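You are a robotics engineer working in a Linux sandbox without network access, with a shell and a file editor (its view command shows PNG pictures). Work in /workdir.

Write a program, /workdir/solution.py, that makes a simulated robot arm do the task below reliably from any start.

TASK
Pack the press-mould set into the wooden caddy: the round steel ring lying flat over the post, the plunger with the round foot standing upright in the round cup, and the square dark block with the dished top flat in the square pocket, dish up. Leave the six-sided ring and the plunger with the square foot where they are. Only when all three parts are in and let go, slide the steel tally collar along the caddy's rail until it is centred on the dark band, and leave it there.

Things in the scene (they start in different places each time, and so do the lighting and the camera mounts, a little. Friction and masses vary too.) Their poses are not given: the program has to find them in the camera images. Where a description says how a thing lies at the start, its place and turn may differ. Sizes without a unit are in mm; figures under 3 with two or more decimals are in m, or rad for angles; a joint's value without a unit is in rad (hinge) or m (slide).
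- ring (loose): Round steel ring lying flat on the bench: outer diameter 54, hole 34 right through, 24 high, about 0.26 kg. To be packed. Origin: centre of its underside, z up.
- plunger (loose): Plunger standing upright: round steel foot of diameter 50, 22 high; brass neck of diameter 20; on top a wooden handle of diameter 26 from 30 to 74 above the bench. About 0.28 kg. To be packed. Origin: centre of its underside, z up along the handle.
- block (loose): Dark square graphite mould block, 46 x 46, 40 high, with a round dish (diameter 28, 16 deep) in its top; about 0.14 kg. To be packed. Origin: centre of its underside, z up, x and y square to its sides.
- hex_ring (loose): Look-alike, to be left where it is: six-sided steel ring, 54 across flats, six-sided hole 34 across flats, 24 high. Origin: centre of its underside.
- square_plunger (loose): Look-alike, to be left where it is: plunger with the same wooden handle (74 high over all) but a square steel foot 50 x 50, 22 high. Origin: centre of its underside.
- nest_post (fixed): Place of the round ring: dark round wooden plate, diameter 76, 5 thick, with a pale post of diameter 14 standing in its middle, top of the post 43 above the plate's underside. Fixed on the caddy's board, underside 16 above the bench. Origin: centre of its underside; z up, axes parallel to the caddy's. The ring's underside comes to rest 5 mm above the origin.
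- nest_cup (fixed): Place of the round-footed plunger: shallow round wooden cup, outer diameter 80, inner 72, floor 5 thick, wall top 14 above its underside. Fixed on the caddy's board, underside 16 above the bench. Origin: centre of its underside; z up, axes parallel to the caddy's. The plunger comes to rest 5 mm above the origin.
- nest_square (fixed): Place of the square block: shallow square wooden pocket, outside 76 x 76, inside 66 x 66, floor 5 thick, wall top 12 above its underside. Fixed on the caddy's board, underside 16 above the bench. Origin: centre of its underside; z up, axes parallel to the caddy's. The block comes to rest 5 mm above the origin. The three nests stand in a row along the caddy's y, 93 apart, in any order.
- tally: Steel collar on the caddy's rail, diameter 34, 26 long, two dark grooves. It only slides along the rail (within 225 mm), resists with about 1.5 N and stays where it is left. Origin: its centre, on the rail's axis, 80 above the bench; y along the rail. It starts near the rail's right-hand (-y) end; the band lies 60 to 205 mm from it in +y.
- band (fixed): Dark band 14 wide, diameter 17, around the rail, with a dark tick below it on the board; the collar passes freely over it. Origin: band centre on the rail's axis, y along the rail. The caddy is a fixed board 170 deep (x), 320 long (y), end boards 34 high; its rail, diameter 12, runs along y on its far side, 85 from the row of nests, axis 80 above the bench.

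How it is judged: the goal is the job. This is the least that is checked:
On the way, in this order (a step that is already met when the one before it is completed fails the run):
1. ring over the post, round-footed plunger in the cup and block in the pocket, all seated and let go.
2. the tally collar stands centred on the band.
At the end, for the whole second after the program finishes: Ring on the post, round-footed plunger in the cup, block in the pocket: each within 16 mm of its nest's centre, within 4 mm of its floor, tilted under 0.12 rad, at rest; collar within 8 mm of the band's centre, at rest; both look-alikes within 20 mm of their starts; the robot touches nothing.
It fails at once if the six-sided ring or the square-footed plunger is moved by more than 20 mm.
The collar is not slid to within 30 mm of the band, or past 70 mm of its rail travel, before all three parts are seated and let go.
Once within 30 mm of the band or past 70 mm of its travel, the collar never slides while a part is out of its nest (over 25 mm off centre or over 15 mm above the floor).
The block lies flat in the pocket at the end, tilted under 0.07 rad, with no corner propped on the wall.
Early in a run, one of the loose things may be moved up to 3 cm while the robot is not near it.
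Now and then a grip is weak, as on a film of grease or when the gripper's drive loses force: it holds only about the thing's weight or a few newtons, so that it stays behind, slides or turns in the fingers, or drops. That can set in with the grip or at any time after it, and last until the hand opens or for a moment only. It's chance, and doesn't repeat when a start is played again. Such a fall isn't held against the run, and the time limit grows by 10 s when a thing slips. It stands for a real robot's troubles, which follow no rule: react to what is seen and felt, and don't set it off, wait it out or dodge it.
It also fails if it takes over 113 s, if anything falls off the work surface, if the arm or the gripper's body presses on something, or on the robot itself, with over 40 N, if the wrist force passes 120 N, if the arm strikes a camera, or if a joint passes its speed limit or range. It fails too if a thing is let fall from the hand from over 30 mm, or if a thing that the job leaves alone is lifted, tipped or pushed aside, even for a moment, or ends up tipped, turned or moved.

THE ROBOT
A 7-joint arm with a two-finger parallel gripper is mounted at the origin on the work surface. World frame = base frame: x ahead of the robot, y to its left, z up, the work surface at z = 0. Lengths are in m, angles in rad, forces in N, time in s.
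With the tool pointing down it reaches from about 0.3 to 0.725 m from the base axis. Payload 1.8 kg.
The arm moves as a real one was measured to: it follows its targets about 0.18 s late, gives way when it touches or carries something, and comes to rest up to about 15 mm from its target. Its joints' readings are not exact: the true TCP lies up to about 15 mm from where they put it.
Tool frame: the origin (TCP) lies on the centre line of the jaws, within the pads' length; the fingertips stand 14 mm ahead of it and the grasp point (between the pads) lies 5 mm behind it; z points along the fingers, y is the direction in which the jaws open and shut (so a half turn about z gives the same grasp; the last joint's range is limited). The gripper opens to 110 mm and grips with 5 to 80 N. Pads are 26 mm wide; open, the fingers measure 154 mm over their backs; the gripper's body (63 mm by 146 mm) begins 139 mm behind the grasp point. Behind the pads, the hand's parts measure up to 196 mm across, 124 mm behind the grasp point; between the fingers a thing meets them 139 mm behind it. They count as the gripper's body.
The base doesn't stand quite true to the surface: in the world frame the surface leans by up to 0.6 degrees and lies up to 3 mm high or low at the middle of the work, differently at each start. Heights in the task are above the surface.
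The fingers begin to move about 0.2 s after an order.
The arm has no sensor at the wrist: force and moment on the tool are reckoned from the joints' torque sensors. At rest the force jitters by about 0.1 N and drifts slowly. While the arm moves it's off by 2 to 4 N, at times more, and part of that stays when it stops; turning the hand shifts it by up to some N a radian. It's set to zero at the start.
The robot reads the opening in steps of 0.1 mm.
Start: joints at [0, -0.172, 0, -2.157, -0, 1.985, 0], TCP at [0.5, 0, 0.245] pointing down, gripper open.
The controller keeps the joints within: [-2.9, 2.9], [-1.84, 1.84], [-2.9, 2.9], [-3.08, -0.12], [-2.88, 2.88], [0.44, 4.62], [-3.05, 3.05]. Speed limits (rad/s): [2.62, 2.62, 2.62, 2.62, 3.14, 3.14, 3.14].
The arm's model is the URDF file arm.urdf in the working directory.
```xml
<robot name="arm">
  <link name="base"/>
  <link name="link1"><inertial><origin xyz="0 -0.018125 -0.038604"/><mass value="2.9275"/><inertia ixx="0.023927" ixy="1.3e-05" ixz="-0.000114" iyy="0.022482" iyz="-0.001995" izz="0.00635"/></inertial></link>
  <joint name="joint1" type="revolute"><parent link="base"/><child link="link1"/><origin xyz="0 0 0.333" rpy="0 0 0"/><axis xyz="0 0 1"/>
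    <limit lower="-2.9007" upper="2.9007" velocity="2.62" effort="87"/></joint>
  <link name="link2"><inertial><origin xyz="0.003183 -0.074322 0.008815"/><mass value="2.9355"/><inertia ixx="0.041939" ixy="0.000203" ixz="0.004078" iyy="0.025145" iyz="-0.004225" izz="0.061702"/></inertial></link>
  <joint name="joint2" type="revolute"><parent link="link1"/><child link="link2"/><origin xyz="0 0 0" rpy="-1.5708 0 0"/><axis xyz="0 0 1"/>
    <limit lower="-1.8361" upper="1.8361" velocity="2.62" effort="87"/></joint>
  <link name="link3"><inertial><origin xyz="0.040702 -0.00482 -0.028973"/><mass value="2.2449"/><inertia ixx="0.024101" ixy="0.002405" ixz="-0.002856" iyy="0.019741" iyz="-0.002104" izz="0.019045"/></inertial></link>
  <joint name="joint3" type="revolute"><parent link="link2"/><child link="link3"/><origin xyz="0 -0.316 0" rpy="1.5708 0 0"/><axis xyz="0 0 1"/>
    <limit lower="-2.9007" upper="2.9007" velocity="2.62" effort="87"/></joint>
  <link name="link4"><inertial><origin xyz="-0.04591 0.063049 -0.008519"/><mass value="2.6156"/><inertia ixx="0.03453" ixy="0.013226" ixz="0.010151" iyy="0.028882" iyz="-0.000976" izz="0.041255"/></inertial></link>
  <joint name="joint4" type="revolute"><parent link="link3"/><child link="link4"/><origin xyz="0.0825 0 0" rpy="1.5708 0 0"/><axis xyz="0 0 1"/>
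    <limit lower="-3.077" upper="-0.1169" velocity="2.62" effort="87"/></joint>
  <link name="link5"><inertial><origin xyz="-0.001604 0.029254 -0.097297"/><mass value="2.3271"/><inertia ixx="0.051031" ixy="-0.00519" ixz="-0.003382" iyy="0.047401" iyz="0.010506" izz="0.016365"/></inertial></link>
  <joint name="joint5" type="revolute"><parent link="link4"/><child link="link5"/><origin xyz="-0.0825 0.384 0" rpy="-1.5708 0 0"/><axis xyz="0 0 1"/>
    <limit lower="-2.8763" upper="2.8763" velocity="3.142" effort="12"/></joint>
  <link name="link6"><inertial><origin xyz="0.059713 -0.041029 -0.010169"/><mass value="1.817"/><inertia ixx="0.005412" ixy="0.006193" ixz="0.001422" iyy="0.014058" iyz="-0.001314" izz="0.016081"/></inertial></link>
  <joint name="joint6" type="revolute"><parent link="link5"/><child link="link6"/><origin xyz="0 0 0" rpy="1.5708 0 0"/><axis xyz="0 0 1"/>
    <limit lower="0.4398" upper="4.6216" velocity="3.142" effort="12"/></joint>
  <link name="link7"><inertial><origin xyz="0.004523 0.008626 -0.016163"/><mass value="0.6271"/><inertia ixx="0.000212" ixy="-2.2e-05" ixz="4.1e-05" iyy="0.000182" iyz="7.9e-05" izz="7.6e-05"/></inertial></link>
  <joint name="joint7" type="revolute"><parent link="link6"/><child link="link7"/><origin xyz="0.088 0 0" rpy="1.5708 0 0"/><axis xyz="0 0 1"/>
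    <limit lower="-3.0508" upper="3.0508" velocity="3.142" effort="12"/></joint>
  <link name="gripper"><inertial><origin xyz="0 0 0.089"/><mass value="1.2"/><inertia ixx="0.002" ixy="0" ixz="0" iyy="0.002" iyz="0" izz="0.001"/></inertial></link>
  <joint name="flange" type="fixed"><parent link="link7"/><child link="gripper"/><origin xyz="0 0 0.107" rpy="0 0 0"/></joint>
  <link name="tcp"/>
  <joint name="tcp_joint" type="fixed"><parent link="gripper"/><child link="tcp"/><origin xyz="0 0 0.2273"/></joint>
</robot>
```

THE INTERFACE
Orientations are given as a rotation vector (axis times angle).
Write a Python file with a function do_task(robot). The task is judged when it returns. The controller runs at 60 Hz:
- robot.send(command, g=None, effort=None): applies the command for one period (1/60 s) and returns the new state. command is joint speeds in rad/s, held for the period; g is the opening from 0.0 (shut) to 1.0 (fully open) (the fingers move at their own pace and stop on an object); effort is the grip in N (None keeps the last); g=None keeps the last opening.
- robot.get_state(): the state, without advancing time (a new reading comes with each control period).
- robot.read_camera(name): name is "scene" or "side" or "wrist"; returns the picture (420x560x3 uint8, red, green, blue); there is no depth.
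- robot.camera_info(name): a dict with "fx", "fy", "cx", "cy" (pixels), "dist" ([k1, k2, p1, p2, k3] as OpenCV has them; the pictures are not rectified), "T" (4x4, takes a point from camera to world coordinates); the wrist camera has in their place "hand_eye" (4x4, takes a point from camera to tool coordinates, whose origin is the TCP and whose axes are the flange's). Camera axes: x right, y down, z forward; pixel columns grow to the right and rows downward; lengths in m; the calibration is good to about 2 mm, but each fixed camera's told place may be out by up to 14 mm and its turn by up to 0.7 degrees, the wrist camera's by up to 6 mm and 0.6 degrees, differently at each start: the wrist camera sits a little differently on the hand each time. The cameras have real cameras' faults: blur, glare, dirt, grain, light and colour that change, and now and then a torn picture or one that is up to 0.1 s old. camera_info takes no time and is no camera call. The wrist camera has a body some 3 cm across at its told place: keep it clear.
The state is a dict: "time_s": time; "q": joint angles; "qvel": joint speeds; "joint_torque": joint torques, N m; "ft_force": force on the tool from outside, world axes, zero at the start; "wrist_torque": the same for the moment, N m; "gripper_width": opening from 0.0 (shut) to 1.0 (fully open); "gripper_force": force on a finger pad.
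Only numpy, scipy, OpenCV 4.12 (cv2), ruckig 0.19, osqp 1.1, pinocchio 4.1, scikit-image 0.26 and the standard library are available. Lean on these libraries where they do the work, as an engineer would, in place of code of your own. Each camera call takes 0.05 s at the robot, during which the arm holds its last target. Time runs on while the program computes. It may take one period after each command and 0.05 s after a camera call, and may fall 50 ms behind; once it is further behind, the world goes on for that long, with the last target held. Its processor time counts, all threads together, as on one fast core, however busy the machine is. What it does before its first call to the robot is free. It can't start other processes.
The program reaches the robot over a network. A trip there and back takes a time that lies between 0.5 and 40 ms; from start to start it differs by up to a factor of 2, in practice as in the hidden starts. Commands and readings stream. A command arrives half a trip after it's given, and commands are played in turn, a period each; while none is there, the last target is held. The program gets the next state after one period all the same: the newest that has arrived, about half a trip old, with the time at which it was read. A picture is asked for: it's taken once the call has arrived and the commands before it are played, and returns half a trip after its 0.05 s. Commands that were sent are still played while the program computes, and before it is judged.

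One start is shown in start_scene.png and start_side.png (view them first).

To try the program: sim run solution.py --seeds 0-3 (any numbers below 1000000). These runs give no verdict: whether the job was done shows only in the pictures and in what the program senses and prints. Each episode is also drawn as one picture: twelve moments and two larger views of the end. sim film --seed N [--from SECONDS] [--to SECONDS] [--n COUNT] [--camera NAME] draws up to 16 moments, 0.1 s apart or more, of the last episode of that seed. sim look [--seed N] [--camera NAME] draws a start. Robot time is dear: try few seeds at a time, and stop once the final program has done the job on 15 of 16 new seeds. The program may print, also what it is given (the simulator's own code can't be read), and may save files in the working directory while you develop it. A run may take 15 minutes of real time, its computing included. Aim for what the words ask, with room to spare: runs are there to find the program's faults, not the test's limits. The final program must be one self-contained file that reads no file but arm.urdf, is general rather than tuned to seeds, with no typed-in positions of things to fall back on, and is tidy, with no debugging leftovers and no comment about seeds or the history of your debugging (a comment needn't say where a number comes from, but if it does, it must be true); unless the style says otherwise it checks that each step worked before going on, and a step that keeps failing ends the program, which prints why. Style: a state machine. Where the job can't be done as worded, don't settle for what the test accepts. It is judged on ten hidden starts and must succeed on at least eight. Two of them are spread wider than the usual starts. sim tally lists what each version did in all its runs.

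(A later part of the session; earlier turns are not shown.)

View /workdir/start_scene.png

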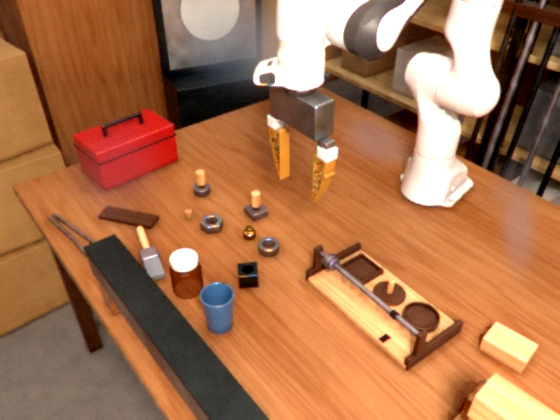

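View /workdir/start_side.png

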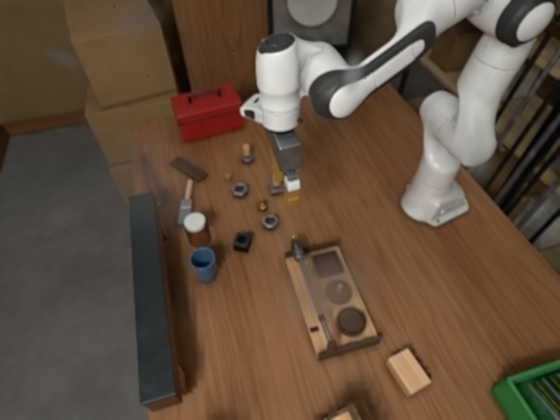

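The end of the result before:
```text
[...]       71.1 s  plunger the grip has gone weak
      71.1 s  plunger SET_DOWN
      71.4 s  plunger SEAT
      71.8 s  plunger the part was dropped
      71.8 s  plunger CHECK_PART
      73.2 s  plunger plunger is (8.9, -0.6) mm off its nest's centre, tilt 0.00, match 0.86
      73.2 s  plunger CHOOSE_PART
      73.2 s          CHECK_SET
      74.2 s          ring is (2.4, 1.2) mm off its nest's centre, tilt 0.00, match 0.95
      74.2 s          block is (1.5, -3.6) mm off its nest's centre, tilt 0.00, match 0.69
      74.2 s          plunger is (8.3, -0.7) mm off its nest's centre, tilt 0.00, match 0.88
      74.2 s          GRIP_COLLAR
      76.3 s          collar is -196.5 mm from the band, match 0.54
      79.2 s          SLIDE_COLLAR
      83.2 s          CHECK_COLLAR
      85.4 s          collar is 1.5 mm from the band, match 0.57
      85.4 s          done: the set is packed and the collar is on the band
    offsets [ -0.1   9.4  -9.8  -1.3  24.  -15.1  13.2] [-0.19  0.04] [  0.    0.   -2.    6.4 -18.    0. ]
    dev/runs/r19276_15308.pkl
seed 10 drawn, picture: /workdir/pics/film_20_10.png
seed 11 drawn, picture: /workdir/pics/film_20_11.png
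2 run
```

```bash
cd /workdir; cat > dev/t9.py <<'EOF'
exec(open('dev/lib.py').read())
res={n:[] for n in PARTS}; ims=[]
for f in sorted(glob.glob('dev/runs/*')):
    R=pickle.load(open(f,'rb')); cam=Camera(R['info']); cam.hand_eye=R['he']; k=Kinematics(); k.offsets,k.base,k.sag=R['off'],R['base'],R.get('sag',np.zeros(7))
    prev=None
    for s in R['shots']:
        if s['held'] is not None and prev['held'] is None:
            n=s['name']; sh=SHAPES[n]; v=View(cam,s['pic'],s['q'],k.tool(s['q']),s['w']); e=v.tool@s['held']
            p=fit(sh,e,[v],(.003,.001,.007,0,0,.02),20); d=apply(np.linalg.inv(e),p[:3,3])*1e3
            pv=View(cam,prev['pic'],prev['q'],k.tool(prev['q']),prev['w']); o=s['things'][n]; p2=fit(sh,o,[pv],(.002,.002,.007,0,0,.02),8)
            res[n].append((f[10:15],d.round(1),round(v.match(sh,p)[0],2),round(v.match(sh,fit(sh,e,[v],FIRM_SIGMA,20))[0],2),'hover z',round(p2[2,3]*1e3,1)))
            if n=='ring': ims.append(draw(v,[(sh,p),(sh,e)],4)[700:1260,1000:1560])
        prev=s
for n in res:
    print(n); [print('  ',r) for r in res[n]]
tile(ims[-9:],3,'dev/m0.png')
EOF
python3 dev/t9.py; python3 dev/slips.py dev/runs/r192*
```

View /workdir/dev/m0.png

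```text
ring
   ('18528', array([ 1.2, -0.3, -2.8]), 0.84, 0.83, 'hover z', np.float64(-8.7))
   ('18533', array([-1.6, -0.3, -0.4]), 0.9, 0.9, 'hover z', np.float64(-7.0))
   ('18720', array([-0.7, -0.3, -3.8]), 0.84, 0.82, 'hover z', np.float64(-7.1))
   ('18723', array([-1. , -0.5, -4.3]), 0.87, 0.86, 'hover z', np.float64(-7.1))
   ('18723', array([-0.1, -0.6, -0.6]), 0.84, 0.84, 'hover z', np.float64(-4.4))
   ('18728', array([-1.9, -0.4, -0.9]), 0.77, 0.77, 'hover z', np.float64(-6.7))
   ('18791', array([-0.8, -0.3, -1. ]), 0.87, 0.88, 'hover z', np.float64(-4.7))
   ('18797', array([-1.2, -0.8, -2.4]), 0.85, 0.85, 'hover z', np.float64(-6.9))
   ('18800', array([-1.9, -0.2, -2.2]), 0.8, 0.8, 'hover z', np.float64(-4.3))
   ('18804', array([-1.1, -0.6,  5.1]), 0.86, 0.87, 'hover z', np.float64(-1.1))
   ('19276', array([-2. ,  0.2, -9.9]), 0.86, 0.68, 'hover z', np.float64(-10.7))
   ('19276', array([ -1.9,   0.2, -10.2]), 0.85, 0.66, 'hover z', np.float64(-10.7))
   ('19276', array([-1.4,  0.1, -9.1]), 0.83, 0.76, 'hover z', np.float64(-10.8))
   ('19292', array([-0. , -0.5,  0.3]), 0.85, 0.85, 'hover z', np.float64(-4.1))
   ('19292', array([-1.3, -0.5, -3.4]), 0.86, 0.86, 'hover z', np.float64(-6.4))
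block
   ('18528', array([ 0.5, -0.5,  2.8]), 0.83, 0.85, 'hover z', np.float64(-0.3))
   ('18533', array([-0.4, -0.3,  3.8]), 0.86, 0.87, 'hover z', np.float64(-3.5))
   ('18720', array([-1.1, -0.6,  1. ]), 0.78, 0.78, 'hover z', np.float64(-3.1))
   ('18723', array([-0.1, -0.3, -0.9]), 0.85, 0.84, 'hover z', np.float64(-0.1))
   ('18723', array([-0.4, -0.9,  2.6]), 0.86, 0.85, 'hover z', np.float64(2.9))
   ('18728', array([-0.9,  0.1,  2.5]), 0.77, 0.76, 'hover z', np.float64(0.2))
   ('18791', array([-0.2, -0.6,  0.6]), 0.88, 0.88, 'hover z', np.float64(-1.6))
   ('18797', array([-1.1, -0.3, -0.8]), 0.73, 0.71, 'hover z', np.float64(-0.2))
   ('18800', array([-1. , -0.3,  0.9]), 0.74, 0.75, 'hover z', np.float64(-0.8))
   ('18804', array([ -0.3,  -0.2, -18.4]), 0.76, 0.37, 'hover z', np.float64(0.4))
   ('18804', array([-0.8, -0. ,  1.4]), 0.8, 0.79, 'hover z', np.float64(0.4))
   ('19276', array([-0.9,  0. , -3.6]), 0.83, 0.82, 'hover z', np.float64(-5.2))
   ('19292', array([-1.8, -0.3, -1.4]), 0.87, 0.86, 'hover z', np.float64(2.7))
plunger
   ('18528', array([-0.2, -0.3, -3.5]), 0.79, 0.78, 'hover z', np.float64(-7.9))
   ('18533', array([-1.2, -0.3, -1.9]), 0.83, 0.83, 'hover z', np.float64(-4.7))
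   ('18720', array([-1.6, -0.7, -5.6]), 0.8, 0.78, 'hover z', np.float64(-7.6))
   ('18723', array([-1.1, -0.1, -3.1]), 0.77, 0.75, 'hover z', np.float64(-1.2))
   ('18723', array([-2. , -0.2, -3.2]), 0.81, 0.81, 'hover z', np.float64(-5.3))
   ('18728', array([ -0.4,   0.1, -18.3]), 0.74, 0.56, 'hover z', np.float64(-5.2))
   ('18728', array([-2.4, -0.4, -3.2]), 0.73, 0.73, 'hover z', np.float64(-3.5))
   ('18791', array([-0.7, -0.7, -0.4]), 0.75, 0.75, 'hover z', np.float64(-5.8))
   ('18797', array([-1.6, -0.6, -7. ]), 0.71, 0.69, 'hover z', np.float64(-10.2))
   ('18800', array([-1.9, -0.2, -5.7]), 0.75, 0.74, 'hover z', np.float64(-9.2))
   ('18804', array([-0.7, -0.3,  5. ]), 0.76, 0.75, 'hover z', np.float64(-5.0))
   ('19276', array([ -1.6,  -0.7, -11.9]), 0.79, 0.74, 'hover z', np.float64(-4.7))
   ('19292', array([-0.7, -0.2, -2.3]), 0.78, 0.78, 'hover z', np.float64(-2.5))
dev/runs/r19276_15308.pkl grip 28.0-30.8 [(30.27, 49.9, 40, 8), (30.29, 47.5, 36, 8), (30.31, 47.3, 32, 8), (30.32, 47.0, 30, 8)]
dev/runs/r19276_15308.pkl grip 65.2-70.9 [(65.53, 22.0, 40, 42), (65.55, 22.4, 31, 43), (65.57, 22.7, 27, 45), (65.58, 22.7, 26, 46), (65.63, 21.7, 40, 51)]
dev/runs/r19292_15307.pkl grip 19.3-21.3 [(19.5, 51.0, 40, 6), (19.52, 49.7, 30, 7), (19.53, 50.7, 18, 7), (19.55, 51.1, 14, 7), (19.57, 51.2, 13, 7), (20.83, 52.9, 1, 5), (20.85, 56.0, 1, 5), (20.87, 60.0, 2, 5), (20.88, 62.9, 2, 5), (20.9, 65.0, 2, 5), (20.92, 66.5, 3, 5), (20.93, 67.5, 3, 5), (20.95, 68.3, 3, 5)]
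```

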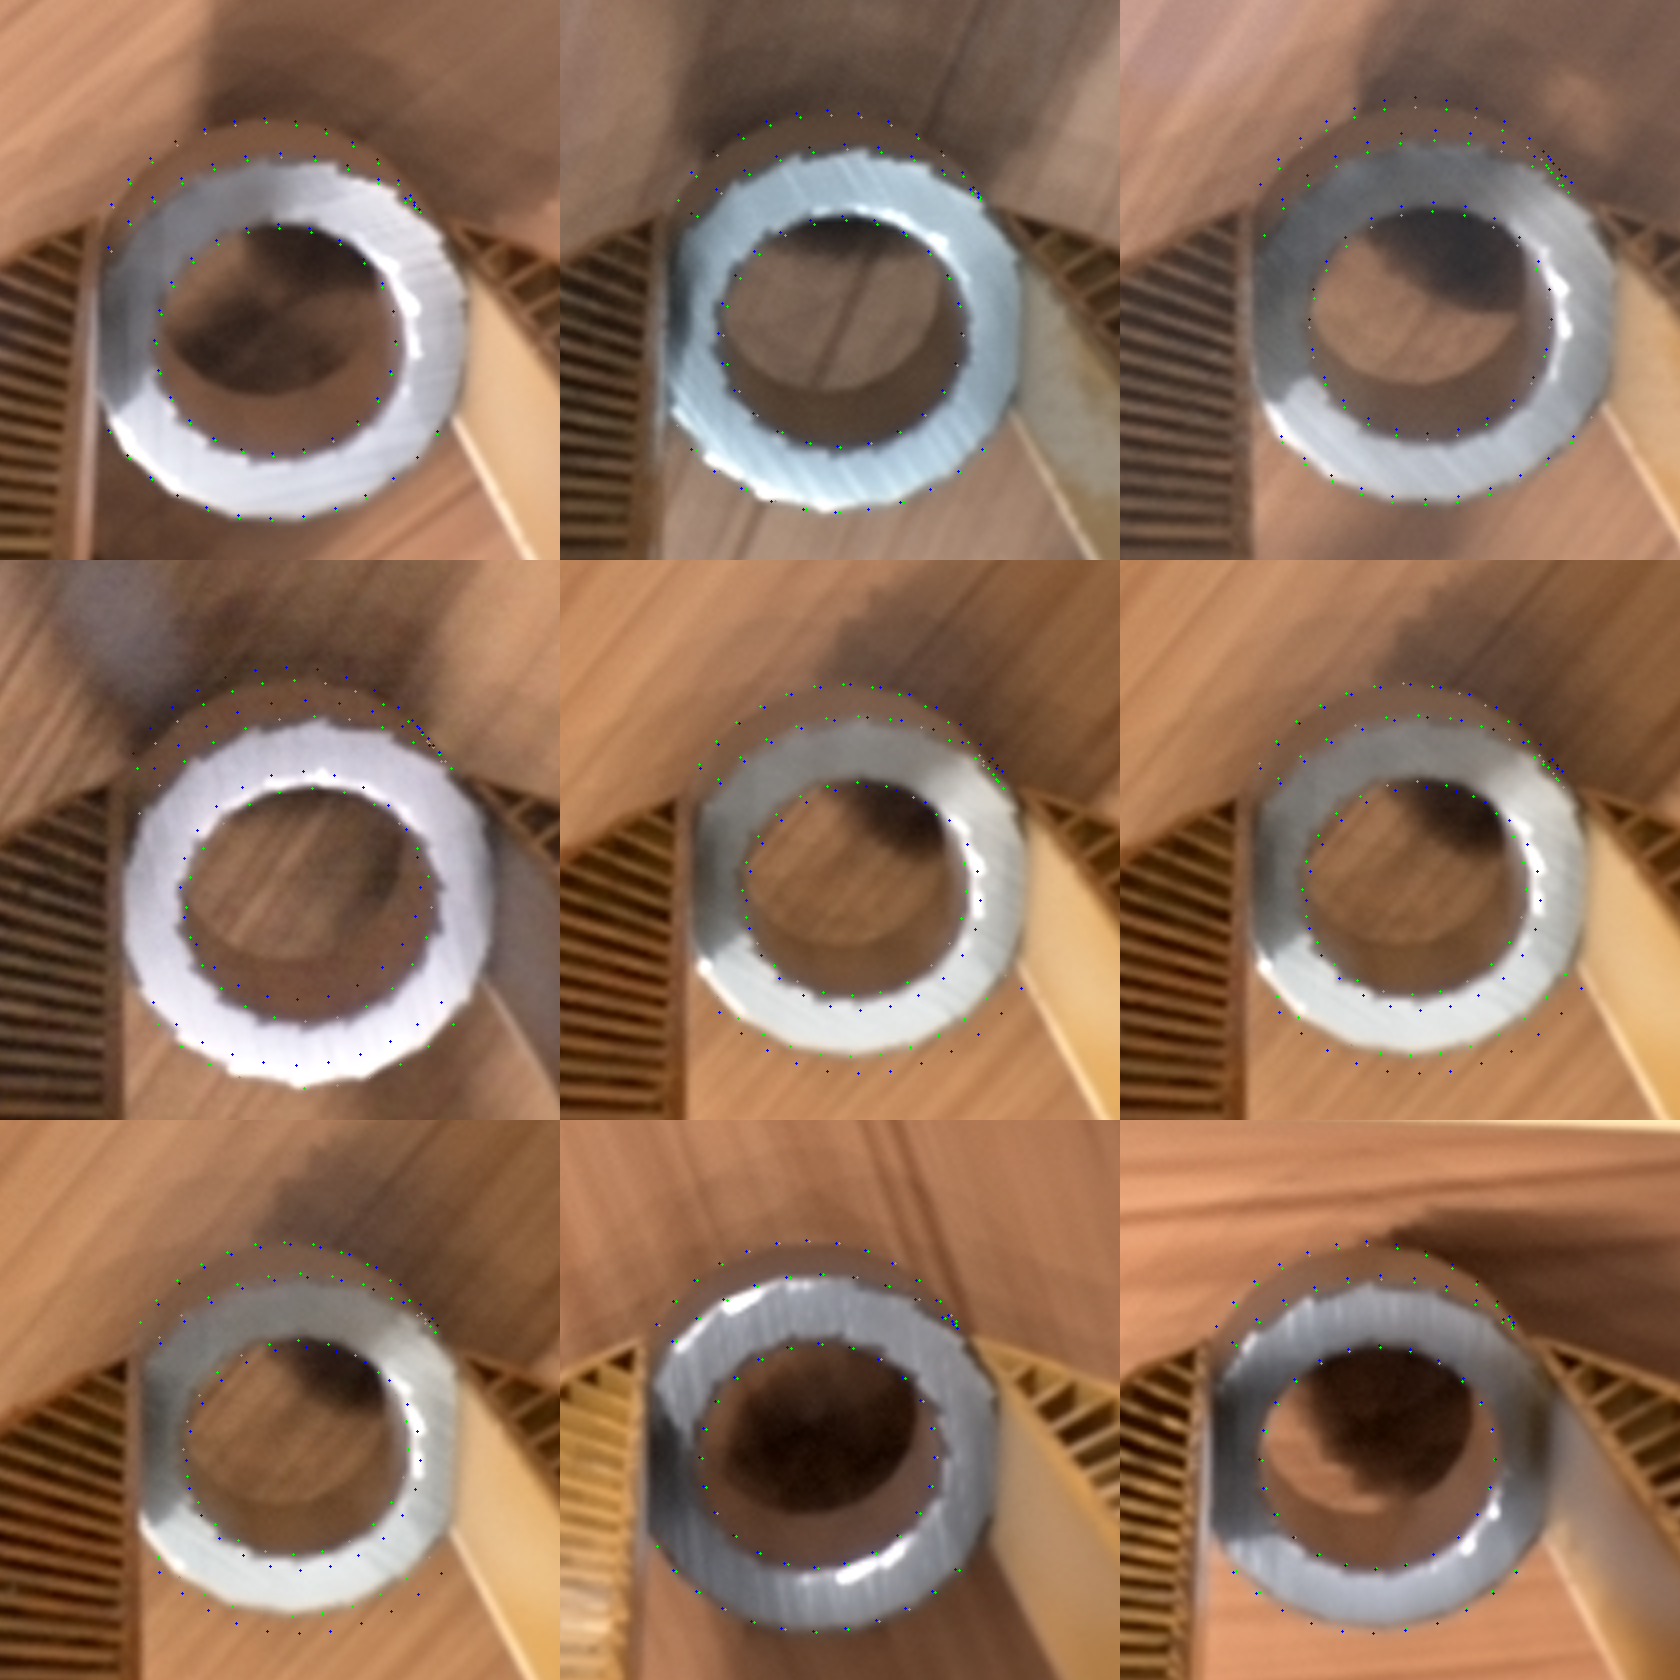

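```bash
cd /workdir; cat > dev/t10.py <<'EOF'
exec(open('dev/lib.py').read())
from multiprocessing import Pool
C={'ring':[Shape([Prism(0,a,0,24),Prism(0,b,0,24,solid=False)]) for a,b in((54,34),(53,34),(52.6,34.4),(52.2,34.6))],
'hex_ring':[Shape([Prism(6,a,0,24),Prism(6,b,0,24,solid=False)]) for a,b in((54,34),(53.5,34),(53,34),(52.6,34.4))],
'plunger':[Shape([Prism(0,a,0,22),Prism(0,b,30,74)]) for a,b in((50,26),(49,26),(49,25.4),(48.4,25))],
'square_plunger':[Shape([Prism(4,a,0,22),Prism(0,b,30,74)]) for a,b in((50,26),(49.5,26),(49.5,25.4),(49,25))],
'block':[Shape([Prism(4,a,0,40),Prism(0,b,0,40,solid=False)]) for a,b in((46,28),(45.6,28),(45.6,28.6),(45.2,28))]}
def one(f):
    R=pickle.load(open(f,'rb')); cam=Camera(R['info']); cam.hand_eye=R['he']; k=Kinematics(); k.offsets,k.base,k.sag=R['off'],R['base'],R.get('sag',np.zeros(7)); out=[]
    for s in R['shots'][9:]:
        if s['held'] is not None: continue
        v=View(cam,s['pic'],s['q'],k.tool(s['q']),s['w'])
        for n,p in s['things'].items():
            z=.021 if p[2,3]>.012 else 0; p=frame([*p[:2,3],z],yaw_of(p)); m,sh=v.match(SHAPES[n],p)
            if sh<.95 or m<.4: continue
            r=[fit(c,p,[v],(.003,.003,.008,0,0,.03),7) for c in C[n]]
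            out.append((n,[(q[2,3]-z)*1e3 for q in r],[v.match(c,q)[0] for c,q in zip(C[n],r)]))
    return out
with Pool(4) as p: o=sum(p.map(one,sorted(glob.glob('dev/runs/*'))),[])
for n in C:
    z=np.array([x[1] for x in o if x[0]==n]); m=np.array([x[2] for x in o if x[0]==n]); print(n,len(z),z.mean(0).round(1),z.std(0).round(1),m.mean(0).round(3))
EOF
OMP_NUM_THREADS=1 OPENBLAS_NUM_THREADS=1 python3 dev/t10.py
```

```text
ring 69 [-5.1 -0.7  0.5  2.1] [4. 4. 4. 4.] [0.926 0.925 0.925 0.924]
hex_ring 14 [0.3 2.2 4.7 6. ] [2.2 2.5 2.3 2.6] [0.883 0.883 0.881 0.876]
plunger 65 [-4.  -0.2  0.7  3.7] [3.8 4.2 4.  4.2] [0.839 0.836 0.839 0.839]
square_plunger 10 [-6.6 -5.  -4.  -1.7] [3.1 3.3 3.2 3.4] [0.795 0.793 0.798 0.8  ]
block 62 [2.3 3.9 3.  5.6] [4.5 4.  4.2 3.9] [0.811 0.816 0.818 0.818]
```

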